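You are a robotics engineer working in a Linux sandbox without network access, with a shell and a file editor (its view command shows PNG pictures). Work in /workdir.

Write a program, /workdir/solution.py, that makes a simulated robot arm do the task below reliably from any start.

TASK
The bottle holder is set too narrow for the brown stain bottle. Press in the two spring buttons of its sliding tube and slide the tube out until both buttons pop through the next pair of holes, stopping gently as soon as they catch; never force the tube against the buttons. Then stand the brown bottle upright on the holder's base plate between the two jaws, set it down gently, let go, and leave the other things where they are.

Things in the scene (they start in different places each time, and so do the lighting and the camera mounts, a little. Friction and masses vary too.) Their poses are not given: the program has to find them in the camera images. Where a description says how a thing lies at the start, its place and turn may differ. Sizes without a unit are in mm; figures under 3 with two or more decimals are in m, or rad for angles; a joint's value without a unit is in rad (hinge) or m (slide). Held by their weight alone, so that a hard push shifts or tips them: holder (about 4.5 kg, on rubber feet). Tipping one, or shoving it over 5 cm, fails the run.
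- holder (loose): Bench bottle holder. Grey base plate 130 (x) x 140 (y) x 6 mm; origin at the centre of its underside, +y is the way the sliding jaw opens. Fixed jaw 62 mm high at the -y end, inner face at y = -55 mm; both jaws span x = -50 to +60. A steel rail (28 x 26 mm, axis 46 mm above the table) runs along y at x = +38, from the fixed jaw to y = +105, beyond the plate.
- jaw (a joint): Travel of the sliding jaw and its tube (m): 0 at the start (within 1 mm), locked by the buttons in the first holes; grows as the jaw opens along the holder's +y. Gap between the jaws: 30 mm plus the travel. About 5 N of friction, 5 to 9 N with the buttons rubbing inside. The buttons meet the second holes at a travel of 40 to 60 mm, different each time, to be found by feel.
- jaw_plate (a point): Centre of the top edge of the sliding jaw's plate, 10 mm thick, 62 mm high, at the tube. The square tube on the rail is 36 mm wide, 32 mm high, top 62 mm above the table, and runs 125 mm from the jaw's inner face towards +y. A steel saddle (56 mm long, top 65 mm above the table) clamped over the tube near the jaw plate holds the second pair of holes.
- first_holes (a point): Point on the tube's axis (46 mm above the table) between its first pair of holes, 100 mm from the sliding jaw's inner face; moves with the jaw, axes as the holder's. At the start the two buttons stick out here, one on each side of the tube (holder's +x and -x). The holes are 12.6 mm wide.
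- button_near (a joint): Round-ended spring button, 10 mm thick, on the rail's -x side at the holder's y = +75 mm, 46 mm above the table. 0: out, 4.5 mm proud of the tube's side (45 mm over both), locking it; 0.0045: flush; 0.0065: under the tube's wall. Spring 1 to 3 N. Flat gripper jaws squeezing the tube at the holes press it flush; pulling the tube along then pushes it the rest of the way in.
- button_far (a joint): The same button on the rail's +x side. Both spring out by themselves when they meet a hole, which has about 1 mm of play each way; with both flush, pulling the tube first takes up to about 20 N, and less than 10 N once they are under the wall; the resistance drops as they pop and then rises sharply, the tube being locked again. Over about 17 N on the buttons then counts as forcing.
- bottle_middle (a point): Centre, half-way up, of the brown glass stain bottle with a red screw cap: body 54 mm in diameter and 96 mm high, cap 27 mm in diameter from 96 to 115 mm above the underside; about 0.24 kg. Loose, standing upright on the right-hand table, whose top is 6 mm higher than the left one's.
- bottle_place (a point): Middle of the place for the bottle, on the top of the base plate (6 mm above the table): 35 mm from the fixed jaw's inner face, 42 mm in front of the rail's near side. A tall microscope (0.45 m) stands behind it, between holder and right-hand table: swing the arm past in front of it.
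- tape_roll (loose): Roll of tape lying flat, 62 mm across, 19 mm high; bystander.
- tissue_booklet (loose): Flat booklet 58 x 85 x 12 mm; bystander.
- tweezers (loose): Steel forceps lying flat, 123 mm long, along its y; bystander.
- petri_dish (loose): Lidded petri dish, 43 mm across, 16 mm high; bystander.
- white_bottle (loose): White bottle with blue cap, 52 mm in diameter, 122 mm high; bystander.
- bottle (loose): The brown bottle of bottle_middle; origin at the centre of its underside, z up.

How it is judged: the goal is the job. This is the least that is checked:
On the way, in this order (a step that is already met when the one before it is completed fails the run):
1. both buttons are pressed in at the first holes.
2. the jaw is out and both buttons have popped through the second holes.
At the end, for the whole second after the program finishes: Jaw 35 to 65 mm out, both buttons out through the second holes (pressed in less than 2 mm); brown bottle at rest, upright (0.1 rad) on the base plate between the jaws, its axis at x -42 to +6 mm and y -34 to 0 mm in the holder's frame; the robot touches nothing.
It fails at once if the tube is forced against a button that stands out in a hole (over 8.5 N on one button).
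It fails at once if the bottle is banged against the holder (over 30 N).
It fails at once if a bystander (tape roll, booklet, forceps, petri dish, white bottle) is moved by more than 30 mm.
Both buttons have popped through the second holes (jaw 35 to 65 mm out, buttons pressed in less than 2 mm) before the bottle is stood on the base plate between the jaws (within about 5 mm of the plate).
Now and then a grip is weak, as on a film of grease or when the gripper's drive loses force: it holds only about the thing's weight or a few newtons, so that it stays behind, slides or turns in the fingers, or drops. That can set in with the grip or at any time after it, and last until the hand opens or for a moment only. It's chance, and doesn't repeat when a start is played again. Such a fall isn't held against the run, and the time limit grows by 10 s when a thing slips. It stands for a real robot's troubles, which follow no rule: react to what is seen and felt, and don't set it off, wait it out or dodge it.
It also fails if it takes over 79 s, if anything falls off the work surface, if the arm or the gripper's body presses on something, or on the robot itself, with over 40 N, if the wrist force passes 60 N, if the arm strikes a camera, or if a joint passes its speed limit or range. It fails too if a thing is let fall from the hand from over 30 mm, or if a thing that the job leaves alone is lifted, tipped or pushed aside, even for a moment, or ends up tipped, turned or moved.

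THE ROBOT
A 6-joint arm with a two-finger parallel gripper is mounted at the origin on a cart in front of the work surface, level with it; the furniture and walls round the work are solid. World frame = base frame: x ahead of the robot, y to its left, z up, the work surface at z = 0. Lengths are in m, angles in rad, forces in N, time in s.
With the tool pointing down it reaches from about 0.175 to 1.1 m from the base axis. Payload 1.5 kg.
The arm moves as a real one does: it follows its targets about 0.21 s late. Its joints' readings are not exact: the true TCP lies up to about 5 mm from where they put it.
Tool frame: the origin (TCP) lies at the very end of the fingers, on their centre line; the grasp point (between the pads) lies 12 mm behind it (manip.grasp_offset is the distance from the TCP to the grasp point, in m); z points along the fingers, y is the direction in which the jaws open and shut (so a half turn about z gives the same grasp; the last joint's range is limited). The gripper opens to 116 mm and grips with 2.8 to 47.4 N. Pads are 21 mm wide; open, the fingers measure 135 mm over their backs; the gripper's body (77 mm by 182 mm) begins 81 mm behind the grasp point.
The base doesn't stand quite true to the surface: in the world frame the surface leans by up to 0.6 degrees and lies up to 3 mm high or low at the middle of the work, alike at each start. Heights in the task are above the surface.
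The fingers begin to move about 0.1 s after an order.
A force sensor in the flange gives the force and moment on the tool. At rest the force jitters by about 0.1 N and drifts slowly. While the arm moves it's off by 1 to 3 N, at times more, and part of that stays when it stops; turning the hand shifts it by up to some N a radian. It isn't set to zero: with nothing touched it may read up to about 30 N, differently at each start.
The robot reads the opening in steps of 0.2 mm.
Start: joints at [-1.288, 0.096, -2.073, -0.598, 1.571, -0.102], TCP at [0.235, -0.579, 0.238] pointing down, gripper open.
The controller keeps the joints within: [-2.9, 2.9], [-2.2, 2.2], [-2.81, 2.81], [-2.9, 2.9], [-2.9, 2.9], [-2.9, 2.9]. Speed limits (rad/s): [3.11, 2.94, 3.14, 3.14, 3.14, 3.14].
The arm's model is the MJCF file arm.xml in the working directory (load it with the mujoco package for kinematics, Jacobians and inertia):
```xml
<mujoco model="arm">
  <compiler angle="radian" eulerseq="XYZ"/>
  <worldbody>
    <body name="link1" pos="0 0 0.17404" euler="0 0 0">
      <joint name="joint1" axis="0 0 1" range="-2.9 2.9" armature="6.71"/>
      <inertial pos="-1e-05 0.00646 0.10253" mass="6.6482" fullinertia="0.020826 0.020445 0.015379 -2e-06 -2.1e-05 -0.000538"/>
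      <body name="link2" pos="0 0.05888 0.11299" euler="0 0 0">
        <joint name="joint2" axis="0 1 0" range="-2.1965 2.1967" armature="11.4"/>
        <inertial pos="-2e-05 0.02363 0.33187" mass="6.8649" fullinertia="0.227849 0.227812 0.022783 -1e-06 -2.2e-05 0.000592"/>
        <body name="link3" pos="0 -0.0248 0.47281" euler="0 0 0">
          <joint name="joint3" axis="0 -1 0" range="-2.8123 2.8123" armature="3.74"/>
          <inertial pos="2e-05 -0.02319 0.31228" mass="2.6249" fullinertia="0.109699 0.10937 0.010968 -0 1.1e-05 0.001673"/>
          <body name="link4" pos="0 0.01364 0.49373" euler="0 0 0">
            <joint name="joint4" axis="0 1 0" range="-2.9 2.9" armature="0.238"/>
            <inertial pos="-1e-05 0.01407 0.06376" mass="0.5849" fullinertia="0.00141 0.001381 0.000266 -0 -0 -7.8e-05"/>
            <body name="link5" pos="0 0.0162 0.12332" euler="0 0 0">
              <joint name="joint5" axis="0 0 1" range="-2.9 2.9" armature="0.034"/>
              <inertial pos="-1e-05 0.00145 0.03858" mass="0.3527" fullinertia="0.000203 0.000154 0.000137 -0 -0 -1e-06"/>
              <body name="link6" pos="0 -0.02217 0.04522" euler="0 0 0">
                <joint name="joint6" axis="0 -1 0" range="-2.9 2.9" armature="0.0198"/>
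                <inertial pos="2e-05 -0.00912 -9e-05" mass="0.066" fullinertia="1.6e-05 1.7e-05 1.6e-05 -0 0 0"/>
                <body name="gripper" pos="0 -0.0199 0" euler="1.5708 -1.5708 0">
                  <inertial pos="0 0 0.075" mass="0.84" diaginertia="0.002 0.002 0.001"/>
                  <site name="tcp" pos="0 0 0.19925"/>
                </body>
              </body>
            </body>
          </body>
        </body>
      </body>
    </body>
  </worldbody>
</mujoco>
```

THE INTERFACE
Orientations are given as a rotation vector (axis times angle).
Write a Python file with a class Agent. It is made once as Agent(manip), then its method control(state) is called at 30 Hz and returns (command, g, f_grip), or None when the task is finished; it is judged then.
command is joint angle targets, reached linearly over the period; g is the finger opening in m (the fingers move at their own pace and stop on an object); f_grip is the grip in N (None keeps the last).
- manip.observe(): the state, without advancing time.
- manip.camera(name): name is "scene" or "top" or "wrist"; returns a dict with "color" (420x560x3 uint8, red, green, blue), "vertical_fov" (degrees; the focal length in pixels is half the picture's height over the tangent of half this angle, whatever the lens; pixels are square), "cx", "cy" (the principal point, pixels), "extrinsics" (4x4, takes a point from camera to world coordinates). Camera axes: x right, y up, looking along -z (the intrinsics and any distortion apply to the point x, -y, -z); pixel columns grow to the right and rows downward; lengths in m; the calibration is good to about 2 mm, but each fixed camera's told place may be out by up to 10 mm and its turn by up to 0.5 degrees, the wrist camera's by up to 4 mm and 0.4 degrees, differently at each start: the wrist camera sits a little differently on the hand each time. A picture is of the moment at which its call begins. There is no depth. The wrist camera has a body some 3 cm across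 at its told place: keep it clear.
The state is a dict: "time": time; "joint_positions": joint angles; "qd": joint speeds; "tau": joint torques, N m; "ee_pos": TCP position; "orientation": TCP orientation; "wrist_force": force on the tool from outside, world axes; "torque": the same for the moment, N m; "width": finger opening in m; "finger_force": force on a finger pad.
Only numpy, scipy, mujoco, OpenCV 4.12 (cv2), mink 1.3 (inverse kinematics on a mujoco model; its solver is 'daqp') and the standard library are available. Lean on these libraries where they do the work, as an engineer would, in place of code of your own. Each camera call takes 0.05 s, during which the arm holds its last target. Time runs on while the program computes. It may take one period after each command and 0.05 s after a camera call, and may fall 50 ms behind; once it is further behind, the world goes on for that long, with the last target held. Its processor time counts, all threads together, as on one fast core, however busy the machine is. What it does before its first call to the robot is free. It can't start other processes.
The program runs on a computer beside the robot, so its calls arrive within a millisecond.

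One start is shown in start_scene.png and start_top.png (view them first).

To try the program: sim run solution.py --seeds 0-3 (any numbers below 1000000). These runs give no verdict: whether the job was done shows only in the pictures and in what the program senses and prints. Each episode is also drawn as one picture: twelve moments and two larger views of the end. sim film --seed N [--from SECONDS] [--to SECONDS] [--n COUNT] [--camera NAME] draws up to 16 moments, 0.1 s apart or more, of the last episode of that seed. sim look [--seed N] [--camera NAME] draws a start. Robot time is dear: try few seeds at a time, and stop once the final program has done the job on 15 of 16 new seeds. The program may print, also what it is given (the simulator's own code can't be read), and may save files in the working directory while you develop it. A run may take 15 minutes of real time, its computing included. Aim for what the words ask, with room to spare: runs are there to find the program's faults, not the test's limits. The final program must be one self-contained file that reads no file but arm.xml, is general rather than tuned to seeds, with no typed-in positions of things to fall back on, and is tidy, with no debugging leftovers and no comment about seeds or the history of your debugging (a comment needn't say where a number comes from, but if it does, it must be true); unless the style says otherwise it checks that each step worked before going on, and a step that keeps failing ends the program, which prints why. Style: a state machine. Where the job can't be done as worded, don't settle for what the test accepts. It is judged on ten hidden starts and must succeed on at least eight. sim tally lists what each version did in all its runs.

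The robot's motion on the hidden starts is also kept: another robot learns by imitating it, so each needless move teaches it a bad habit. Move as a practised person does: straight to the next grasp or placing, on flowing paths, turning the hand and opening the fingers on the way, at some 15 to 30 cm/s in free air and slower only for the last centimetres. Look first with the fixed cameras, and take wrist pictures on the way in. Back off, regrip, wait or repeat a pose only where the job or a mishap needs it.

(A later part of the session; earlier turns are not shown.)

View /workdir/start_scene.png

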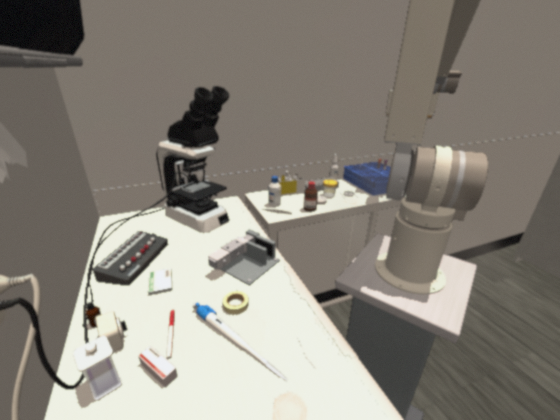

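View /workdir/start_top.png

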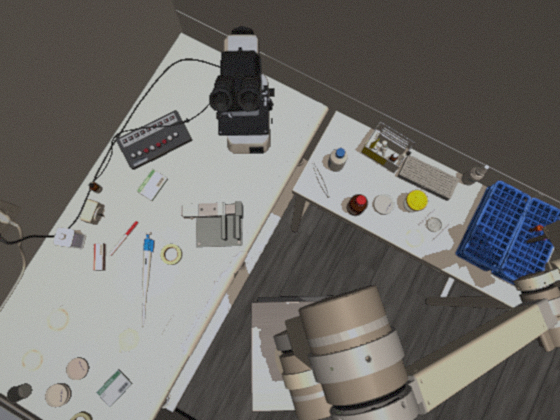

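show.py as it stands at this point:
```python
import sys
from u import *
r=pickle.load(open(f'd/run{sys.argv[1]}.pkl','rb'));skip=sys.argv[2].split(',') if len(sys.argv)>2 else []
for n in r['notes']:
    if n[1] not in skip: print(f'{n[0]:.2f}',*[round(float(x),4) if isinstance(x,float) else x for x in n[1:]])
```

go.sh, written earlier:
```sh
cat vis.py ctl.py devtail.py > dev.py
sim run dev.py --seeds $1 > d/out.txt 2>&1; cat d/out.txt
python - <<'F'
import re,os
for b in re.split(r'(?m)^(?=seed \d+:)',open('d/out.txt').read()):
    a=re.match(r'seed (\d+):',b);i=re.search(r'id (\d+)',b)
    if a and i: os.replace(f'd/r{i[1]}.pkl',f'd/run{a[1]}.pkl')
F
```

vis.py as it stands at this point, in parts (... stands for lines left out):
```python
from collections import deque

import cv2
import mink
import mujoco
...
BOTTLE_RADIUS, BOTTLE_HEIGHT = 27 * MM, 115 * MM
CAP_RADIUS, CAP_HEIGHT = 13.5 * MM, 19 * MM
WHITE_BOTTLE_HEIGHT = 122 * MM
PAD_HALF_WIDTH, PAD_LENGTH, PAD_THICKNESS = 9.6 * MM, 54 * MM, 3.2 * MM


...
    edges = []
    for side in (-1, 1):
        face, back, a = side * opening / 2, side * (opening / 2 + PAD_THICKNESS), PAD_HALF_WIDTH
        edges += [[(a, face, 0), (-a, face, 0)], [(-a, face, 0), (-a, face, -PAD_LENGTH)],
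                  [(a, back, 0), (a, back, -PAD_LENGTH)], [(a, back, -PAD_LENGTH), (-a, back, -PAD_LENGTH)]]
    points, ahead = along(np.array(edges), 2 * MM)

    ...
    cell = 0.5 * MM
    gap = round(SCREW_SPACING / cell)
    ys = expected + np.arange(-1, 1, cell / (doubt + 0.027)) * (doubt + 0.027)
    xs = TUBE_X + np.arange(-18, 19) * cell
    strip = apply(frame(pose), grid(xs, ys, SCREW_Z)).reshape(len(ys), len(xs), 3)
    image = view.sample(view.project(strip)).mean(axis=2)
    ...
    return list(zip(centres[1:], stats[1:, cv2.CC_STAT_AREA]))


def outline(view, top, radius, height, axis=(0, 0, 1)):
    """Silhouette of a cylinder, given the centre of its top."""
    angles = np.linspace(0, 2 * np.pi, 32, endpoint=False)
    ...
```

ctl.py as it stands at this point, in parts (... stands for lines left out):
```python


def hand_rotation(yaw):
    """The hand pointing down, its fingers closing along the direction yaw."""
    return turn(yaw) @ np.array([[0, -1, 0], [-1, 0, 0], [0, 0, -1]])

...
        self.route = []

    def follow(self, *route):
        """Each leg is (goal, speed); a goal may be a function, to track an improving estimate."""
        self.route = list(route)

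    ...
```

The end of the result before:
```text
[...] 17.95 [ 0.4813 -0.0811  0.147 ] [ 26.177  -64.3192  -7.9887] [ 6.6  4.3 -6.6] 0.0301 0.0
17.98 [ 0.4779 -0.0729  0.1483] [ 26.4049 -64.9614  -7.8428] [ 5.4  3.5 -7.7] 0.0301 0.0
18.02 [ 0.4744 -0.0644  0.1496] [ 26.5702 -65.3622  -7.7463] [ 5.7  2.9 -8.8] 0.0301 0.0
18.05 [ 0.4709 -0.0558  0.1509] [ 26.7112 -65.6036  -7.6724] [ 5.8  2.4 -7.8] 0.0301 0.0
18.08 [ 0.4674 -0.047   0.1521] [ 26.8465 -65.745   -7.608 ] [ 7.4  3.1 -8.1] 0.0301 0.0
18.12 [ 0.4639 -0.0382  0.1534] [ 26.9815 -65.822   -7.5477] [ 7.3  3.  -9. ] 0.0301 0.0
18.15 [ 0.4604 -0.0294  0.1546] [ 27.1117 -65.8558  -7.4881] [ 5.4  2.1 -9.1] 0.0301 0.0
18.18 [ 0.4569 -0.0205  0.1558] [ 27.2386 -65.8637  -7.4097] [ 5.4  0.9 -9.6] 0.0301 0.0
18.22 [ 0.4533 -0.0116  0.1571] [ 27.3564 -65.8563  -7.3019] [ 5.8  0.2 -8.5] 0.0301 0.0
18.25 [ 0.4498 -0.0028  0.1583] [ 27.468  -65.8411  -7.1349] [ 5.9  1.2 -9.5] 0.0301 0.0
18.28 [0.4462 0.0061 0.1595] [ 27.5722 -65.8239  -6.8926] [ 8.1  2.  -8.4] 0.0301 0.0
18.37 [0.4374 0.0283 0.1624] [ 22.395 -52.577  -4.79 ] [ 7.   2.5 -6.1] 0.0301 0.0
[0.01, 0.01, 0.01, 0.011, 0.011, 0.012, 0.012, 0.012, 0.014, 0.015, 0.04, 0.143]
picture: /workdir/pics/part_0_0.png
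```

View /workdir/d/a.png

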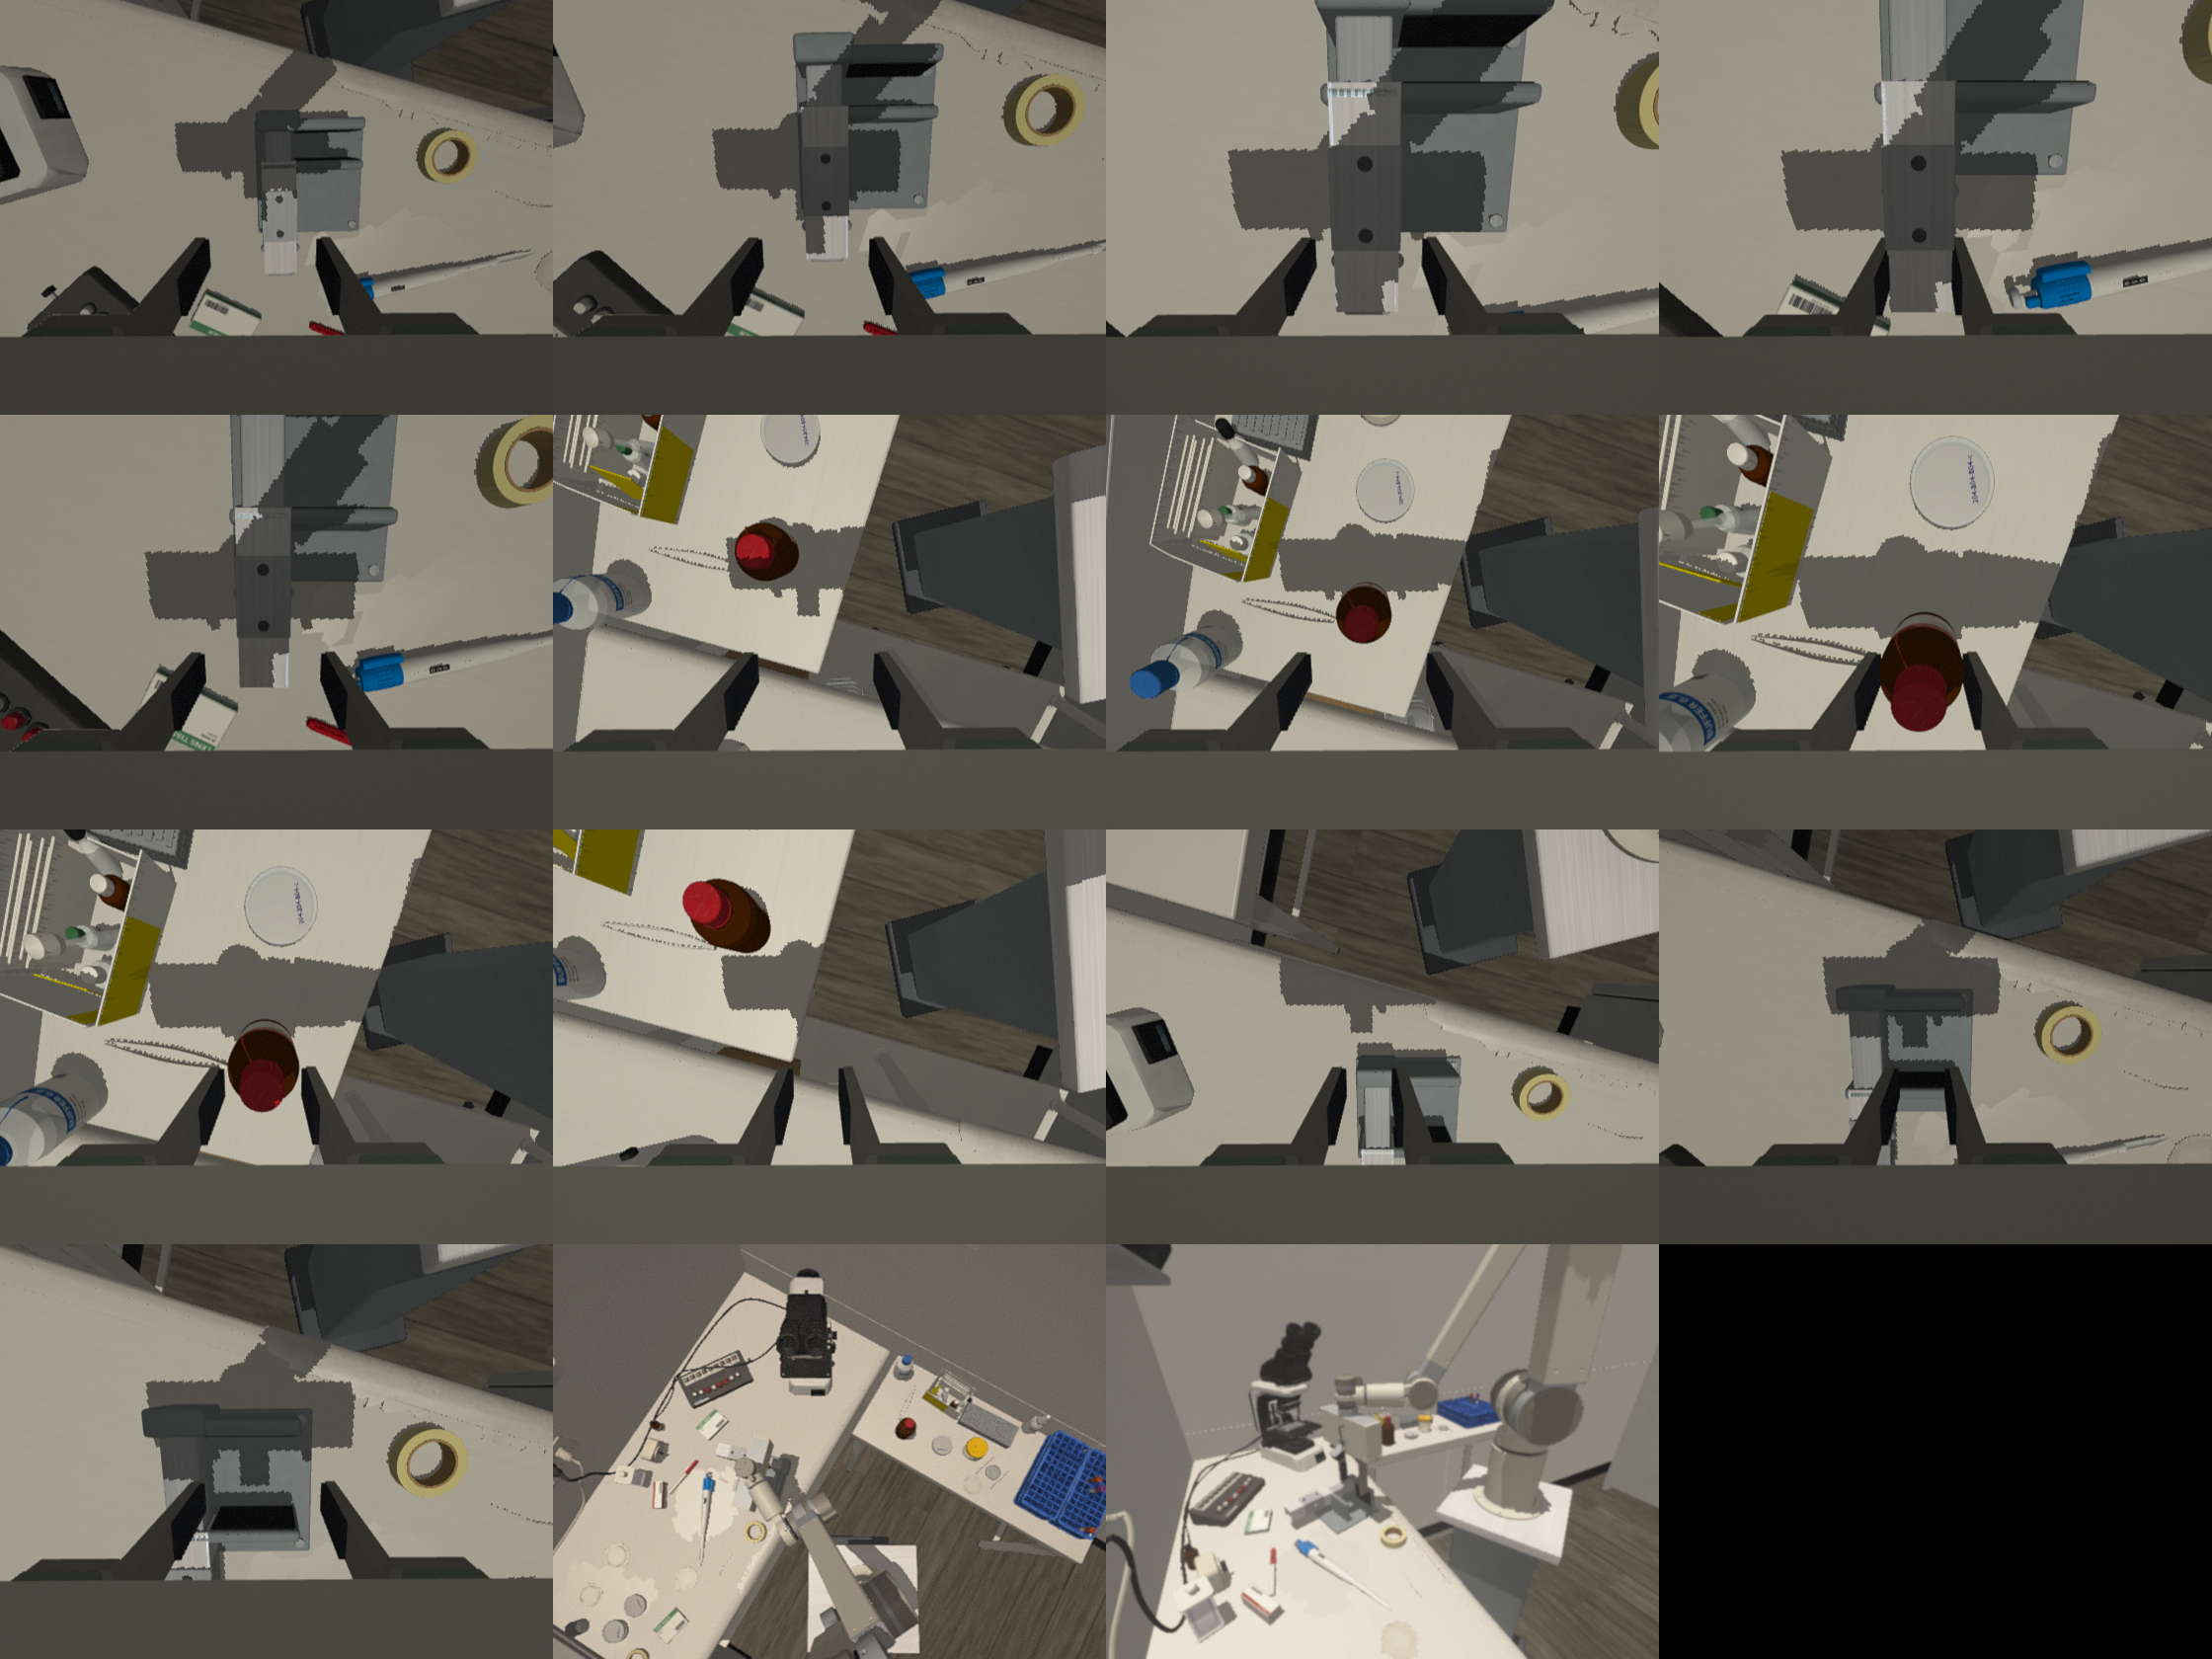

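```bash
cd /workdir; python - <<'E'
s=open('vis.py').read()
s=s.replace("PAD_HALF_WIDTH, PAD_LENGTH, PAD_THICKNESS = 9.6 * MM, 54 * MM, 3.2 * MM","PAD_HALF_WIDTH, PAD_THICKNESS = 9.6 * MM, 3.2 * MM\nPAD_TIP, PAD_ROOT = -1.5 * MM, -55.5 * MM")
s=s.replace("""[[(a, face, 0), (-a, face, 0)], [(-a, face, 0), (-a, face, -PAD_LENGTH)],
                  [(a, back, 0), (a, back, -PAD_LENGTH)], [(a, back, -PAD_LENGTH), (-a, back, -PAD_LENGTH)]]""","""[[(a, face, PAD_TIP), (-a, face, PAD_TIP)], [(-a, face, PAD_TIP), (-a, face, PAD_ROOT)],
                  [(a, back, PAD_TIP), (a, back, PAD_ROOT)], [(a, back, PAD_ROOT), (-a, back, PAD_ROOT)]]""")
s=s.replace("np.arange(-18, 19) * cell","np.arange(-21, 22) * cell").replace("from collections import deque\n\n","")
s=s[:s.index("def outline(")]+'''def rim(centre, radius):
    angles = np.linspace(0, 2 * np.pi, 32, endpoint=False)
    return centre + radius * np.c_[np.cos(angles), np.sin(angles), 0 * angles]


def outline(view, top, radius, height):
    """Silhouette of an upright cylinder, given the centre of its top."""
    edge = rim(top, radius)
    return cv2.convexHull(view.project(np.vstack([edge, edge - height * UP])).astype(np.float32))


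def cap_outline(view, top):
    """Centre and area, in pixels, that a cap with this top would have."""
    moments = cv2.moments(outline(view, top, CAP_RADIUS, CAP_HEIGHT))
    return np.array([moments["m10"], moments["m01"]]) / moments["m00"], moments["m00"]


def caps(view, mask, z, tolerance):
    """Tops of the bottle caps at height z that the blobs of a mask are the right size for."""
    for centre, area in blobs(mask):
        if area > 20:
            top = view.at_height(centre, z - CAP_HEIGHT / 2) + CAP_HEIGHT / 2 * UP
            if 1 / tolerance < area / cap_outline(view, top)[1] < tolerance:
                yield top


def find_bottle(view, z, tolerance):
    """Underside of the bottle standing at height z that has a red cap on a brown body, or None."""
    color = view.balanced()
    best, found = 0.3, None
    for top in caps(view, red(color), z + BOTTLE_HEIGHT, tolerance):
        body = np.zeros(color.shape[:2], np.uint8)
        hull = outline(view, top - 30 * MM * UP, BOTTLE_RADIUS, BOTTLE_HEIGHT - 30 * MM)
        cv2.fillConvexPoly(body, np.rint(hull).astype(np.int32), 1)
        pixels = color[body > 0]
        share = np.mean(brown(pixels) | red(pixels))
        if share > best and view.shows(rim(top, CAP_RADIUS)).mean() > 0.8:
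            best, found = share, top - BOTTLE_HEIGHT * UP
    return found


def bottle_in_hand(view):
    """Underside of the held bottle in the tool frame, from the cap's place and size; or None."""
    centre, area = max(blobs(red(view.balanced())), key=lambda blob: blob[1], default=(None, 0))
    if area < 800:
        return None
    eye = view.pose[:3, 3]
    top = view.at_height(centre, view.hand[2, 3] + 0.05)
    for _ in range(5):
        drawn_centre, drawn_area = cap_outline(view, top)
        top = top + view.at_height(centre, top[2]) - view.at_height(drawn_centre, top[2])
        top = eye + (top - eye) * np.sqrt(drawn_area / area)
    underside = apply(np.linalg.inv(view.hand), top - BOTTLE_HEIGHT * UP)
    return underside if np.linalg.norm(underside[:2]) < 0.02 else None
'''
s=s.replace("MM = 1e-3\n","MM = 1e-3\nUP = np.array([0.0, 0.0, 1.0])\n")
s='''"""Widen the bottle holder by its spring buttons, then stand the brown bottle in it.

The top camera gives the rough places, wrist pictures taken on the way in give the exact ones, and
the catch of the buttons and the touch-down of the bottle are felt with the wrist force sensor.
Agent is a state machine: each state is a generator that yields once a control period and returns
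the next state.
"""
'''+s
open('vis.py','w').write(s)
E
cat > ctl.py <<'E'


# ---------------------------------------------------------------- motion

PERIOD = 1 / 30
FAST, BRISK, SLOW = 0.29, 0.18, 0.10  # m/s
TURN_SPEED = 1.3                      # rad/s


def hand_rotation(yaw):
    """The hand pointing down, its fingers closing along the direction yaw."""
    return turn(yaw) @ np.array([[0, -1, 0], [-1, 0, 0], [0, 0, -1]])


class Motion:
    """Moves the hand's pose (x, y, z, yaw).

    A lead point runs along a route of straight legs, and the command is its running average, which
    rounds the corners and ramps the speed. For moves made by feel, drift is added without delay.
    """

    STEP = PERIOD / 2
    WEIGHTS = np.hanning(35)[1:-1] / np.hanning(35).sum()

    def __init__(self, joints, pose):
        self.arm = mink.Configuration(mujoco.MjModel.from_xml_path("arm.xml"), joints)
        self.task = mink.FrameTask("tcp", "site", position_cost=1, orientation_cost=0.3)
        self.limits = [mink.ConfigurationLimit(self.arm.model, min_distance_from_limits=0.03)]
        self.pose = pose
        self.halt(pose[:3])

    def halt(self, position):
        """Stop at once, at the given position."""
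        self.pose = np.r_[position, self.pose[3]]
        self.trail = np.tile(self.pose, (len(self.WEIGHTS), 1))
        self.route, self.drift = [], np.zeros(3)

    def follow(self, *route):
        """Each leg is (goal, speed); a goal may be a function, to track an improving estimate."""
        self.route = list(route)

    def raised(self, height):
        """The pose this far above the end of the present move."""
        return self.trail[-1] + [0, 0, height, 0]

    def remaining(self):
        """How far the command still has to go once the route is run."""
        return np.inf if self.route else np.linalg.norm(self.trail[-1] - self.pose)

    def advance_lead(self):
        lead, left = self.trail[-1].copy(), self.STEP
        while self.route and left > 0:
            goal, speed = self.route[0]
            gap = (goal() if callable(goal) else goal) - lead
            needed = max(np.linalg.norm(gap[:3]) / speed, abs(gap[3]) / TURN_SPEED, 1e-9)
            lead += gap * min(1, left / needed)
            if needed <= left:
                self.route.pop(0)
            left -= needed
        return lead

    def joints_after(self, seconds):
        for _ in range(round(seconds / self.STEP)):
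            self.trail = np.vstack([self.trail[1:], self.advance_lead()])
            self.trail[:, :3] += self.drift * self.STEP
        self.pose = self.WEIGHTS @ self.trail
        self.task.set_target(mink.SE3.from_matrix(transform(self.pose[:3], hand_rotation(self.pose[3]))))
        for _ in range(3):
            velocity = mink.solve_ik(self.arm, [self.task], 1, "daqp", damping=1e-8, limits=self.limits)
            self.arm.integrate_inplace(velocity, 1)
        return self.arm.q


def distance_to_path(point, path):
    """Distance in plan from a point to a polyline."""
    samples = np.vstack([np.linspace(a[:2], b[:2], 50) for a, b in zip(path, path[1:])])
    return np.linalg.norm(samples - point[:2], axis=1).min()


# ---------------------------------------------------------------- the job

TUBE_OPENING, BOTTLE_OPENING = 66 * MM, 76 * MM
TUBE_GRIP, CARRY_GRIP = 40, 20  # N
SET_DOWN_GRIP = 8               # N: the bottle slides in the pads before it can be pressed hard
GRIP_HEIGHT = 68 * MM           # fingertips above the bottle's underside; they stay above the jaws
SWING_RADIUS = 0.47             # the hand passes the microscope no further than this from the base
UNDER_WALL = 7 * MM             # travel after which the tube's wall holds the buttons in
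PLACE_X = -20 * MM
TRIES = 4


class Failure(Exception):
    """The job can't go on."""


class Agent:
    def __init__(self, manip):
        self.manip = manip
        self.state = manip.observe()
        closing = -self.hand()[:3, 1]
        self.motion = Motion(self.state["joint_positions"], np.r_[self.tcp, np.arctan2(closing[1], closing[0])])
        self.opening, self.grip = self.state["width"], CARRY_GRIP
        self.forces = deque(maxlen=30)
        self.setbacks = Counter()
        self.travel, self.saddle = 0.0, None
        self.enter(self.look)

    def enter(self, state):
        self.running = state()

    def control(self, state):
        self.state = state
        self.forces.append(np.array(state["wrist_force"]))
        while True:
            try:
                next(self.running)
                break
            except StopIteration as finished:
                if finished.value is None:
                    return None
                self.enter(finished.value)
            except Failure as failure:
                print("Giving up:", failure)
                return None
        taking_pictures = min(self.manip.observe()["time"] - state["time"], 0.05)
        return self.motion.joints_after(PERIOD + taking_pictures), self.opening, self.grip

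    def setback(self, what):
        self.setbacks[what] += 1
        if self.setbacks[what] >= TRIES:
            raise Failure(f"{what}, {TRIES} times")
        print(f"{self.state['time']:.1f} s: {what}")

    # ------------------------------------------------------------ senses

    @property
    def tcp(self):
        return np.array(self.state["ee_pos"])

    def hand(self):
        return transform(self.tcp, Rotation.from_rotvec(self.state["orientation"]).as_matrix())

    def tare(self):
        self.zero = np.mean(list(self.forces)[-5:], axis=0)

    def force(self):
        """Force on the hand since the last tare, in the holder's axes."""
        return (self.forces[-1] - self.zero) @ turn(self.holder[3])

    def grip_is_firm(self):
        return self.state["finger_force"] > 0.8 * self.grip

    def wrist_view(self):
        shot = self.manip.camera("wrist")
        hand = shot["extrinsics"] @ np.linalg.inv(self.told_mount)
        return View(shot, hand @ self.mount, hand, self.state["width"])

    def see_holder(self, doubt):
        """Update the holder's pose from a wrist picture; says whether the picture bore it out."""
        view = self.wrist_view()
        pose, share = fit_holder(view, self.holder, self.travel, doubt, 1.6 * doubt, 5 * MM)
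        saddle = find_saddle(view, pose, BUTTON_Y - 50 * MM + self.travel, 14 * MM)
        self.note('holder', self.tcp, pose, share, saddle)
        if share < 0.65 or saddle is None:
            return False
        if self.saddle is None:
            self.saddle = saddle
        self.holder = pose
        return True

    def see_saddle(self):
        """The saddle's y in the holder's frame, from a wrist picture taken at the tube."""
        saddle = find_saddle(self.wrist_view(), self.holder, self.saddle + self.travel, 16 * MM)
        self.note('saddle', self.travel, saddle and saddle - self.saddle)
        if saddle is None:
            self.setback("the saddle's screws can't be seen")
            return self.saddle + self.travel
        return saddle

    def see_bottle(self):
        """Update the standing bottle's place from a wrist picture; says whether it was seen."""
        seen = find_bottle(self.wrist_view(), self.bottle[2], 1.3)
        self.note('bottle', self.tcp, seen)
        if seen is None or np.linalg.norm(seen - self.bottle) > 0.05:
            return False
        self.bottle = seen
        return True

    # ------------------------------------------------------------ places

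    def on_holder(self, x, y, z, yaw=0.0):
        return np.r_[apply(frame(self.holder), [x, y, z]), self.holder[3] + yaw]

    def at_tube(self, z, back=0.0):
        return lambda: self.on_holder(TUBE_X, BUTTON_Y + self.travel - back, z)

    def at_bottle(self, height):
        return lambda: np.r_[self.bottle + height * UP, self.bottle_yaw]

    def at_place(self, height):
        """Hand pose that has the held bottle's underside this far above the middle of the gap.

        The pads close across the gap, so they centre the bottle where room is tight.
        """
        def pose():
            goal = self.on_holder(PLACE_X, self.gap_middle(), PLATE_TOP + height, np.pi / 2)
            return goal - np.r_[hand_rotation(goal[3]) @ self.held, 0]
        return pose

    def gap_middle(self):
        return FIXED_JAW_Y + (START_GAP + self.travel) / 2

    def swing(self, start, end, z):
        """A waypoint on the way from start to end, drawn in to pass in front of the microscope."""
        share = np.clip((self.holder[1] - 0.2 - start[1]) / (end[1] - start[1]), 0.15, 0.85)
        via = start + share * (end - start)
        via[:2] *= min(1, SWING_RADIUS / np.linalg.norm(via[:2]))
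        via[2] = z
        return via

    def choose_bottle_yaw(self):
        """Fingers across the line from the base, or as near that as keeps them off the white bottle."""
        across = np.arctan2(self.bottle[1], self.bottle[0]) + np.pi / 2

        def cost(yaw):
            reach = turn(yaw)[:, 0] * (BOTTLE_OPENING / 2 + 0.015)
            room = min([distance_to_path(cap, [self.bottle - reach, self.bottle + reach]) for cap in self.blue_caps],
                       default=1)
            return abs(yaw - across) + 100 * max(0, 0.065 - room)

        self.bottle_yaw = min(across + np.radians(np.arange(-90, 91, 10)), key=cost)

    # ------------------------------------------------------------ shared moves

    def wait(self, seconds):
        until = self.state["time"] + seconds - PERIOD / 2
        while self.state["time"] < until:
            yield

    def arrived(self, tolerance):
        left = self.motion.remaining()
        return left < 1e-6 or left + np.linalg.norm(self.tcp - self.motion.pose[:3]) < tolerance

    def arrive(self, tolerance):
        while not self.arrived(tolerance):
            yield

    def come_down(self, gate, grasp, see, from_distance, last_look):
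        """End the present route on a grasp, correcting it by wrist pictures on the way in.

        The hand goes below the gate only once see() has found the thing. Says whether it got there.
        """
        while np.linalg.norm((self.tcp - grasp()[:3])[:2]) > from_distance:
            yield
        for _ in range(12):
            if see(False):
                break
            yield from self.wait(0.2)
        else:
            return False
        self.motion.route += [(gate, BRISK), (grasp, SLOW)]
        yield from self.wait(0.2)
        while self.tcp[2] > last_look:
            yield
        see(True)
        self.motion.route.append((grasp, SLOW))
        self.tare()
        while not self.arrived(5 * MM):
            if self.force()[2] > 7:
                self.motion.halt(self.tcp + 3 * MM * UP)
                return False
            yield
        return True

    def close_on(self, width, grip):
        """Close the fingers; says whether they hold something of this width firmly."""
        self.opening, self.grip = width - 20 * MM, grip
        until = self.state["time"] + 1.0
        while not self.grip_is_firm() and self.state["time"] < until:
            if self.state["width"] > width + 12 * MM:
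                self.tare()
            yield
        yield
        return self.grip_is_firm() and abs(self.state["width"] - width) < 1.5 * MM

    def open_to(self, opening):
        """Open the fingers, until they are clear of what they held."""
        clear = min(self.state["width"] + 3 * MM, opening - MM)
        self.opening = opening
        for _ in range(30):
            yield
            if self.state["width"] > clear:
                return
        raise Failure("the fingers don't open")

    def pull(self, speed, look_every):
        """One period of drawing the tube out, yielding to sideways forces; says whether the grip holds."""
        axes, force = turn(self.holder[3]), self.force()
        give = 0.25 * MM * (force - force.clip(-1, 1))
        self.motion.drift = axes @ [give[0], speed, give[2]]
        self.travel = (self.tcp - self.pull_origin) @ axes[:, 1]
        self.note('pull', round(self.travel*1e3,2), round(self.commanded_travel()*1e3,2), force.round(1), self.state['width'], round(self.state['finger_force'],1))
        if not self.grip_is_firm() or self.state["width"] > TUBE_WIDTH + MM:
            return False
        if self.travel - self.last_look > look_every:
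            self.last_look = self.travel
            return self.travel - (self.see_saddle() - self.saddle) < 2 * MM
        return True

    def commanded_travel(self):
        return (self.motion.pose[:3] - self.pull_origin) @ turn(self.holder[3])[:, 1]

    def resistance(self):
        return -self.force()[1]

    # ------------------------------------------------------------ states: the holder

    def look(self):
        for _ in range(TRIES):
            shot = self.manip.camera("wrist")
            self.told_mount = np.linalg.inv(self.hand()) @ shot["extrinsics"]
            self.mount, share = calibrate_mount(shot, self.hand(), self.state["width"])
            if share < 0.6:
                self.mount = self.told_mount
            top = View(self.manip.camera("top"))
            self.holder, self.bottle = find_holder(top), find_bottle(top, BOTTLE_TABLE_Z, 2)
            self.blue_caps = list(caps(top, blue(top.balanced()), BOTTLE_TABLE_Z + WHITE_BOTTLE_HEIGHT, 2.2))
            self.note('look', self.holder, self.bottle, share, self.blue_caps)
            yield
            if self.holder is not None and self.bottle is not None:
                self.opening = TUBE_OPENING
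                hover = self.at_tube(0.19, back=15 * MM)
                self.motion.follow((self.swing(self.motion.pose, hover(), 0.2), FAST), (hover, FAST))
                return self.reach_tube
        raise Failure("the top camera doesn't show the " + ("holder" if self.holder is None else "brown bottle"))

    def reach_tube(self):
        gate, grasp = self.at_tube(0.09), self.at_tube(BUTTON_Z - self.manip.grasp_offset)
        self.motion.route.append((gate, BRISK))
        if (yield from self.come_down(gate, grasp, lambda near: self.see_holder(0.005 if near else 0.025), 0.05, 0.125)):
            return self.squeeze_tube
        self.setback("the hand didn't get down round the tube")
        self.motion.follow((self.motion.raised(0.05), BRISK), (self.at_tube(0.19), BRISK))
        yield from self.arrive(5 * MM)
        return self.reach_tube

    def squeeze_tube(self):
        """Close on the tube at its first holes, which presses both buttons flush."""
        if not (yield from self.close_on(TUBE_WIDTH, TUBE_GRIP)):
            return self.regrip_tube
        self.motion.halt(self.tcp)
        saddle = self.see_saddle()
        if self.travel == 0:
            self.saddle = saddle
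        self.travel = self.last_look = saddle - self.saddle
        self.pull_origin = self.tcp - self.travel * turn(self.holder[3])[:, 1]
        return self.unlock

    def unlock(self):
        """Pull slowly until the tube's wall has pushed the buttons right in."""
        while self.travel < UNDER_WALL - 3 * MM:
            if not self.pull(15 * MM, 3 * MM) or self.resistance() > 24:
                return self.regrip_tube
            yield
        return self.slide

    def slide(self):
        """Draw the tube out until the saddle, which holds the second holes, is nearly at the buttons."""
        rubbing = []
        while self.commanded_travel() < BUTTON_Y - self.saddle - 4 * MM:
            limit = 24 if self.travel < UNDER_WALL + 3 * MM else 16
            if not self.pull(35 * MM, 10 * MM) or self.resistance() > limit:
                return self.regrip_tube
            rubbing.append(self.resistance())
            yield
        self.rubbing = np.median(rubbing[-12:]) if len(rubbing) > 15 else 8.0
        return self.feel_for_catch

    def feel_for_catch(self):
        """Creep on until the resistance rises as the buttons catch, then stop pulling."""
        while self.resistance() < self.rubbing + 3:
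            if not self.pull(5 * MM, 6 * MM):
                return self.regrip_tube
            if self.travel > 66 * MM:
                raise Failure("the buttons didn't catch in the second holes")
            yield
        self.motion.halt(self.tcp)
        yield
        self.travel = self.see_saddle() - self.saddle
        self.note('catch', self.rubbing, self.saddle + self.travel - BUTTON_Y)
        if self.saddle + self.travel < BUTTON_Y - 1.5 * MM:
            self.setback("the tube stuck short of the second holes")
            self.rubbing += 1.5
            yield from self.wait(0.4)
            return self.feel_for_catch
        return self.leave_tube

    def regrip_tube(self):
        self.motion.halt(self.tcp)
        self.setback("the grip on the tube didn't draw it out")
        yield from self.open_to(TUBE_OPENING)
        self.travel = self.see_saddle() - self.saddle
        while self.state["width"] < TUBE_WIDTH + 14 * MM:
            yield
        self.motion.follow((self.at_tube(BUTTON_Z - self.manip.grasp_offset), SLOW))
        yield from self.arrive(2 * MM)
        return self.squeeze_tube

    def leave_tube(self):
        yield from self.open_to(BOTTLE_OPENING)
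        self.choose_bottle_yaw()
        clear, hover = self.motion.raised(0.08), self.at_bottle(0.18)
        self.motion.follow((clear, BRISK), (self.swing(clear, hover(), 0.18), FAST), (hover, FAST))
        while self.tcp[2] < 0.115:
            yield
        self.see_holder(0.005)
        return self.reach_bottle

    # ------------------------------------------------------------ states: the bottle

    def reach_bottle(self):
        gate, grasp = self.at_bottle(0.135), self.at_bottle(GRIP_HEIGHT)
        self.motion.route.append((gate, BRISK))
        if (yield from self.come_down(gate, grasp, lambda near: self.see_bottle(), 0.1, self.bottle[2] + 0.155)):
            return self.grip_bottle
        self.setback("the hand didn't get down round the bottle")
        return self.search_bottle

    def grip_bottle(self):
        firm = yield from self.close_on(2 * BOTTLE_RADIUS, CARRY_GRIP)
        self.held = bottle_in_hand(self.wrist_view()) if firm else None
        self.note('held', self.held)
        if self.held is not None:
            return self.carry
        self.setback("the fingers didn't get a firm hold of the bottle")
        return self.regrip_bottle

    def bottle_is_gone(self):
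        return self.state["width"] < 2 * BOTTLE_RADIUS - 3 * MM

    def see_slide(self):
        """Update how low the bottle hangs from a wrist picture; returns how far it has slid since."""
        seen = bottle_in_hand(self.wrist_view())
        self.note('held', seen)
        slid = 0 if seen is None else seen[2] - self.held[2]
        if slid > 3 * MM:
            self.held[2] = seen[2]
        return slid

    def carry(self):
        start, over = self.motion.raised(0), self.at_place(0.1)
        via = self.swing(start, over(), start[2] + 0.1)
        lift = 0.06
        if any(distance_to_path(cap, [start, via, over()]) < 0.08 for cap in self.blue_caps):
            lift = WHITE_BOTTLE_HEIGHT + 0.04
            via[2] = start[2] + lift
        self.motion.follow((self.motion.raised(lift), BRISK), (via, FAST), (over, FAST))
        last_look = start[:3] - 0.12 * UP + 8 * MM * UP
        while self.motion.route:
            yield
            slipping = not self.grip_is_firm()
            if np.linalg.norm(self.tcp - last_look) > 0.12:
                last_look = self.tcp
                slipping |= self.see_slide() > 3 * MM
            if self.bottle_is_gone():
                self.setback("the bottle fell out of the hand")
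                return self.search_bottle
            if slipping and np.linalg.norm((self.tcp - start[:3])[:2]) < 0.04:
                self.setback("the bottle is slipping")
                return self.put_back
        return self.set_down

    def lower_until_touch(self, goal):
        """Lower the bottle, slowly at the end, to goal(0). Says whether it touched down there."""
        self.motion.route += [(goal(9 * MM), SLOW * 1.3), (goal(-10 * MM), 15 * MM)]
        looked = False
        while not self.arrived(MM) and not self.bottle_is_gone():
            height = self.tcp[2] - goal(0)()[2]
            self.zero = np.median(list(self.forces)[-16:-3], axis=0)
            self.note('down', round(height*1e3,1), ((self.tcp-goal(0)()[:3])[:2]*1e3).round(1), self.force().round(1), round(self.state['finger_force'],1))
            if height < 0.09:
                self.grip = SET_DOWN_GRIP
            if not looked and height < 0.085:
                looked = True
                self.see_slide()
            if height < 0.08 and self.force()[2] > (2.8 if height < 12 * MM else 4):
                self.motion.halt(self.tcp)
                yield
                self.see_slide()
                return self.tcp[2] - goal(0)()[2] < 10 * MM
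            yield
        return False

    def set_down(self):
        if (yield from self.lower_until_touch(self.at_place)):
            return self.let_go
        if self.bottle_is_gone():
            self.setback("the bottle fell out of the hand")
            return self.search_bottle
        self.setback("the bottle didn't come down on the plate")
        self.grip = CARRY_GRIP
        self.motion.follow((self.at_place(0.1), SLOW))
        yield from self.arrive(3 * MM)
        self.see_holder(0.01)
        seen = bottle_in_hand(self.wrist_view())
        self.held = self.held if seen is None else seen
        return self.set_down

    def put_back(self):
        """Stand a slipping bottle where it was, to take a new grip."""
        def goal(height):
            return lambda: np.r_[self.bottle[:2], self.bottle[2] + self.held[2] + height, self.bottle_yaw]

        self.motion.halt(self.tcp)
        if self.tcp[2] - goal(0)()[2] > 6 * MM:
            yield from self.lower_until_touch(goal)
        return self.regrip_bottle

    def regrip_bottle(self):
        self.motion.halt(self.tcp)
        yield from self.open_to(BOTTLE_OPENING)
        yield from self.wait(0.15)
        if not self.see_bottle():
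            return self.search_bottle
        self.motion.follow((self.at_bottle(GRIP_HEIGHT), SLOW))
        yield from self.arrive(3 * MM)
        return self.grip_bottle

    def let_go(self):
        yield from self.open_to(BOTTLE_OPENING)
        self.motion.follow((self.motion.raised(0.075), BRISK))
        yield from self.arrive(10 * MM)
        if self.stands_in_holder(find_bottle(self.wrist_view(), self.holder[2] + PLATE_TOP, 1.3)):
            return None
        self.setback("the bottle isn't standing between the jaws")
        return self.search_bottle

    def stands_in_holder(self, bottle):
        if bottle is None:
            return False
        x, y, _ = apply(np.linalg.inv(frame(self.holder)), bottle)
        self.note('final', x, y, self.gap_middle())
        return abs(x - PLACE_X) < 18 * MM and -32 * MM < y < -2 * MM

    def search_bottle(self):
        """Rise clear and look for the bottle again."""
        self.motion.halt(self.tcp)
        self.opening = BOTTLE_OPENING
        self.motion.follow((self.motion.raised(max(0, 0.2 - self.tcp[2])), BRISK))
        yield from self.arrive(5 * MM)
        raise Failure("the bottle can't be found standing")
E
sed -i 's/^import cv2$/from collections import Counter, deque\n\nimport cv2/' vis.py
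sh go.sh 0-1; python show.py 0 pull; python show.py 1 pull,down;  python show.py 1 | grep pull | awk 'NR%2'
```

```text
seed 0: ran (19.07 s, 0.07 s of it while the program computed)
  peaks (forces smoothed over 0.04 s; joint_speed as a share of its limit): {'wrist_N': 17.57, 'joint_speed': 0.45}
  printed:
    id 92507
seed 1: ran (21.92 s, 0.05 s of it while the program computed)
  peaks (forces smoothed over 0.04 s; joint_speed as a share of its limit): {'wrist_N': 16.3, 'joint_speed': 0.32}
  printed:
    id 40468
seed 0 drawn, picture: /workdir/pics/film_24_0.png
seed 1 drawn, picture: /workdir/pics/film_24_1.png
2 run
0.00 STATE look
0.00 look [ 0.3595  0.3026  0.     -0.2571] [ 0.502  -0.1306  0.006 ] 1.0 [array([ 0.6896, -0.1284,  0.128 ]), array([0.3243, 0.4379, 0.128 ])]
0.21 STATE reach_tube
3.88 holder [0.4038 0.3213 0.1872] [ 0.352   0.3032  0.0061 -0.2365] 0.9261 0.0333
4.36 holder [0.413  0.3628 0.1234] [ 0.3524  0.3034  0.0056 -0.2333] 0.8333 0.0332
5.08 STATE squeeze_tube
5.51 saddle 0.0 -0.0
5.51 STATE unlock
6.19 saddle 0.0031 0.0031
6.34 STATE slide
6.71 saddle 0.0137 0.0138
7.03 saddle 0.0244 0.0245
7.11 STATE feel_for_catch
7.21 saddle 0.0306 0.0306
7.66 saddle 0.0367 0.0368
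8.38 saddle 0.0428 0.0429
8.53 saddle 0.043 0.0432
8.53 catch 7.5341 0.0015
8.53 STATE leave_tube
9.64 holder [0.4192 0.4013 0.1156] [ 0.3525  0.3035  0.0049 -0.2342] 0.7906 0.0761
9.64 STATE reach_bottle
11.26 bottle [ 0.4853 -0.0399  0.1852] [ 0.5017 -0.1286  0.006 ]
11.74 bottle [ 0.503  -0.1238  0.1579] [ 0.5017 -0.1287  0.006 ]
12.53 STATE grip_bottle
12.89 held [0.0023 0.0005 0.0648]
12.89 STATE carry
13.41 held [0.0035 0.0006 0.0643]
14.09 held [0.0027 0.0005 0.0637]
14.51 held [0.0024 0.0005 0.064 ]
14.82 STATE set_down
14.82 down 98.6 [  53. -124.] [-1.5  0.6  0.1] 20.0
14.86 down 98.6 [  48.8 -114.8] [-1.  -0.7 -1.1] 20.0
14.89 down 98.6 [  44.4 -105.8] [-0.7 -0.9 -1. ] 20.0
14.93 down 98.4 [ 39.8 -97. ] [ 0.1 -0.7 -0.7] 20.0
14.96 down 97.7 [ 35.  -88.4] [-1.  -0.3  1.1] 20.0
14.99 down 97.0 [ 30.2 -79.9] [-1.3 -0.3  0.4] 20.0
15.03 down 96.4 [ 25.7 -71.6] [-1.3 -0.5 -0.9] 20.0
15.06 down 95.9 [ 21.5 -63.4] [-1.   0.7  0.7] 20.0
15.09 down 95.3 [ 17.6 -55.4] [-1.4  1.9  0.7] 20.0
15.12 down 94.9 [ 14.1 -47.7] [-1.4  1.2 -0.1] 20.0
15.16 down 94.5 [ 11.2 -40.4] [-1.2  1.3 -0.5] 20.0
15.19 down 94.0 [  8.7 -33.6] [1.5 2.1 1.2] 20.0
15.22 down 93.1 [  6.5 -27.6] [ 0.6  1.9 -0. ] 20.0
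15.26 down 91.8 [  4.5 -22.4] [-0.   0.8 -0.1] 20.0
15.29 down 90.0 [  2.8 -18.1] [0.6 1.7 0. ] 20.0
15.32 down 87.7 [  1.5 -14.6] [-0.9  0.5 -0.5] 8.0
15.36 down 85.3 [  0.8 -11.6] [ 0.8 -0.6 -0.3] 8.0
15.39 down 82.8 [ 0.6 -9. ] [ 1.  -0.5  0.4] 8.0
15.39 held [0.0026 0.0002 0.065 ]
15.47 down 76.2 [ 2.  -4.4] [ 0.8 -0.6  0.6] 8.0
15.51 down 73.3 [ 2.5 -3.3] [ 1.3 -0.5  0. ] 8.0
15.54 down 70.3 [ 2.8 -2.6] [ 0.8 -1.4  0.4] 8.0
15.57 down 66.8 [ 3.2 -2. ] [ 1.3 -1.5  1.1] 8.0
15.61 down 62.8 [ 3.4 -1.7] [1.6 0.  1.2] 8.0
15.64 down 58.4 [ 3.4 -1.5] [ 2.5 -0.4 -0.4] 8.0
15.68 down 53.7 [ 3.3 -1.6] [ 1.4 -0.   0.2] 8.0
15.71 down 48.9 [ 3.  -1.7] [ 1.3 -0.   1.1] 8.0
15.74 down 44.2 [ 2.8 -1.8] [0.8 0.3 0.4] 8.0
15.78 down 39.6 [ 2.6 -1.9] [-0.1  0.7 -0.6] 8.0
15.81 down 35.3 [ 2.5 -2. ] [-0.2 -0.2  0.2] 8.0
15.84 down 31.2 [ 2.4 -2. ] [-0.1  0.6 -0.3] 8.0
15.88 down 27.4 [ 2.3 -2.1] [ 0.2  0.5 -0.9] 8.0
15.91 down 23.8 [ 2.2 -2.1] [-0.1  1.  -1.4] 8.0
15.94 down 20.6 [ 2.1 -2.2] [ 0.3  0.5 -0.8] 8.0
15.97 down 17.7 [ 2.  -2.3] [-0.4  0.7 -1.2] 8.0
16.01 down 15.3 [ 2.  -2.3] [-0.7 -0.2  0.6] 8.0
16.04 down 13.3 [ 1.9 -2.1] [ 0.5 -1.1 -0.2] 8.0
16.07 down 11.6 [ 1.8 -1.9] [ 0.3 -0.4 -0. ] 8.0
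16.11 down 10.2 [ 1.6 -1.7] [-0.5 -0.7  0.2] 8.0
16.14 down 9.0 [ 1.4 -1.4] [-0.3 -0.3 -0.3] 8.0
16.18 down 8.0 [ 1.3 -1.2] [-0.2 -0.3 -0.3] 8.0
16.21 down 7.2 [ 1.1 -0.9] [-0.1 -0.7 -0.3] 8.0
16.24 down 6.5 [ 1.  -0.7] [ 0.  -0.3  0.6] 8.0
16.27 down 5.9 [ 0.9 -0.4] [ 0.1 -0.1  0.6] 8.0
16.31 down 5.3 [ 0.8 -0.3] [-0.6 -0.7  0.6] 8.0
16.34 down 4.7 [ 0.7 -0.1] [-0.4 -0.6  0.9] 8.0
16.38 down 4.1 [ 0.6 -0. ] [-0.9 -0.6  0.4] 8.0
16.41 down 3.5 [0.5 0. ] [-0.4 -0.2 -0.1] 8.0
16.44 down 3.0 [0.4 0.1] [-0.6 -0.3  0.5] 8.0
16.48 down 2.8 [0.9 0.4] [-1.2 -1.3 11.8] 8.0
16.51 held [0.0021 0.0009 0.0649]
16.51 STATE let_go
17.62 final -0.021 -0.0168 -0.0184
0.00 STATE look
0.00 look [0.4823 0.3568 0.     0.2166] [ 0.4709 -0.2375  0.006 ] 1.0 [array([ 0.6322, -0.1549,  0.128 ]), array([0.3105, 0.4475, 0.128 ])]
0.18 STATE reach_tube
4.15 holder [0.4954 0.391  0.1891] [0.4896 0.3472 0.0064 0.231 ] 0.7374 0.0234
4.67 holder [0.5074 0.431  0.1208] [0.4899 0.3476 0.006  0.2315] 0.7259 0.0229
5.35 STATE squeeze_tube
5.78 saddle 0.0 -0.0007
5.78 STATE unlock
6.70 saddle 0.0031 0.0031
6.85 STATE slide
7.22 saddle 0.0138 0.0139
7.53 saddle 0.0246 0.0247
7.78 STATE feel_for_catch
7.78 saddle 0.0333 0.0333
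7.97 saddle 0.0393 0.0394
8.88 saddle 0.0453 0.0453
9.67 saddle 0.0515 0.0516
10.32 saddle 0.0536 0.0536
10.32 catch 8.0692 0.0013
10.32 STATE leave_tube
11.43 holder [0.4978 0.4698 0.1161] [0.4898 0.3482 0.0046 0.2327] 0.8324 0.076
11.43 STATE reach_bottle
13.65 bottle [ 0.4623 -0.146   0.1844] [ 0.4812 -0.2551  0.006 ]
14.13 bottle [ 0.4706 -0.2384  0.1577] [ 0.4812 -0.2527  0.006 ]
14.98 STATE grip_bottle
15.35 held [0.0027 0.0006 0.0657]
15.35 STATE carry
15.87 held [0.0036 0.0007 0.0663]
16.55 held [0.0032 0.0006 0.0646]
16.97 held [0.0031 0.0005 0.0649]
17.38 held [0.004  0.0004 0.0651]
17.73 STATE set_down
18.30 held [0.0034 0.0003 0.0663]
19.35 held [0.0026 0.0005 0.0662]
19.35 STATE let_go
20.47 final -0.0207 -0.0123 -0.0132
5.78 pull 0.0 0.0 [-1.1 -0.6  2.7] 0.0355 40.0
5.90 pull 0.0 1.75 [-1.5 -0.5  4.5] 0.0355 40.0
5.97 pull 0.0 2.75 [-1.9 -0.3  5.1] 0.0355 40.0
6.03 pull 0.01 3.75 [-2.1 -0.8  6.8] 0.0355 40.0
6.10 pull 0.01 4.75 [-2.2 -0.6  8.7] 0.0355 40.0
6.17 pull 0.01 5.75 [-2.5 -1.   9.9] 0.0355 40.0
6.23 pull 0.01 6.75 [-2.4 -0.6 11.3] 0.0355 40.0
6.30 pull 0.01 7.75 [-2.9 -1.4 12.4] 0.0355 40.0
6.37 pull 0.09 8.75 [-5.1 -6.1 12.6] 0.0355 40.0
6.43 pull 0.29 9.75 [-4.9 -8.  13.4] 0.0355 40.0
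6.50 pull 0.72 10.75 [ -3.8 -10.   11.8] 0.0355 40.0
6.57 pull 1.45 11.75 [-2.9 -9.  10. ] 0.0355 40.0
6.63 pull 2.3 12.75 [-1.9 -9.6  8.6] 0.0355 40.0
6.70 pull 3.08 13.75 [ -2.  -10.3   8.1] 0.0355 40.0
6.82 pull 4.19 15.5 [ -0.6 -11.6   6.9] 0.0355 40.0
6.88 pull 4.8 17.17 [ -0.  -11.8   6.4] 0.0355 40.0
6.95 pull 5.85 19.5 [ 0.4 -9.5  5. ] 0.0355 40.0
7.02 pull 7.44 21.83 [ 1.7 -8.4  2.7] 0.0355 40.0
7.08 pull 9.39 24.17 [ 1.4 -8.2  2.2] 0.0355 40.0
7.15 pull 11.53 26.5 [ 1.5 -7.2  2.2] 0.0355 40.0
7.22 pull 13.76 28.83 [ 1.6 -7.8  2.1] 0.0355 40.0
7.33 pull 17.67 32.92 [ 0.6 -7.7  3. ] 0.0355 40.0
7.40 pull 19.76 35.25 [ 1.1 -8.4  2.8] 0.0355 40.0
7.47 pull 22.12 37.58 [ 0.5 -8.2  3.3] 0.0355 40.0
7.53 pull 24.58 39.92 [ 0.2 -7.8  2.9] 0.0355 40.0
7.65 pull 28.71 44.0 [ 0.5 -8.5  3.3] 0.0355 40.0
7.72 pull 30.84 46.33 [ 0.8 -7.9  4.1] 0.0355 40.0
7.78 pull 33.26 48.67 [ 0.2 -7.4  3.8] 0.0355 40.0
7.90 pull 37.55 49.25 [ 0.1 -6.8  2.9] 0.0355 40.0
7.97 pull 39.31 49.58 [ 1.3 -7.2  3.1] 0.0355 40.0
8.08 pull 40.99 50.17 [ 0.8 -6.   2.7] 0.0355 40.0
8.15 pull 41.48 50.5 [ 1.4 -6.   2.6] 0.0355 40.0
8.22 pull 41.88 50.83 [ 1.5 -5.7  1.5] 0.0355 40.0
8.28 pull 42.25 51.17 [ 0.8 -5.9  2. ] 0.0355 40.0
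8.35 pull 42.6 51.5 [ 0.8 -6.4  1.7] 0.0355 40.0
8.42 pull 42.94 51.83 [ 1.1 -6.1  1.8] 0.0355 40.0
8.48 pull 43.27 52.17 [ 1.1 -6.   1.5] 0.0355 40.0
8.55 pull 43.6 52.5 [ 0.9 -5.9  1.8] 0.0355 40.0
8.62 pull 43.93 52.83 [ 0.9 -5.8  1.3] 0.0355 40.0
8.68 pull 44.26 53.17 [ 0.9 -6.1  1.4] 0.0355 40.0
8.75 pull 44.61 53.5 [ 1.2 -5.8  1.4] 0.0355 40.0
8.82 pull 44.96 53.83 [ 0.9 -5.7  1.4] 0.0355 40.0
8.88 pull 45.33 54.17 [ 0.8 -5.4  1.4] 0.0355 40.0
9.00 pull 46.03 54.75 [ 1.4 -4.8  0.4] 0.0355 40.0
9.07 pull 46.49 55.08 [ 2.7 -4.9 -0.2] 0.0355 40.0
9.13 pull 47.38 55.42 [ 3.4 -4.3 -2.3] 0.0355 40.0
9.20 pull 48.6 55.75 [ 5.5 -1.9 -5.1] 0.0352 40.0
9.27 pull 49.67 56.08 [ 6.4  0.7 -7.5] 0.0352 40.0
9.33 pull 50.29 56.42 [ 5.2 -1.9 -5.9] 0.0352 40.0
9.40 pull 50.45 56.75 [ 4.  -3.9 -3.6] 0.0352 40.0
9.47 pull 50.56 57.08 [ 3.5 -5.  -1.7] 0.0352 40.0
9.53 pull 50.8 57.42 [ 2.1 -4.9 -1. ] 0.0352 40.0
9.60 pull 51.13 57.75 [ 2.  -4.7 -0.1] 0.0352 40.0
9.67 pull 51.49 58.08 [ 1.9 -5.1  0.2] 0.0352 40.0
9.78 pull 52.11 58.67 [ 0.8 -5.2  0.8] 0.0352 40.0
9.85 pull 52.42 59.0 [ 0.4 -5.1  0.8] 0.0352 40.0
9.92 pull 52.77 59.33 [ 0.1 -5.1  0.3] 0.0352 40.0
9.98 pull 53.12 59.67 [ 0.3 -5.2  0. ] 0.0352 40.0
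10.05 pull 53.39 60.0 [ 0.7 -6.8  1.4] 0.0352 40.0
10.12 pull 53.5 60.33 [ 0.  -8.8  2.2] 0.0352 40.0
10.18 pull 53.54 60.67 [-0.3 -9.4  3.5] 0.0352 40.0
10.25 pull 53.59 61.0 [ -0.9 -10.8   3.9] 0.0352 40.0
```

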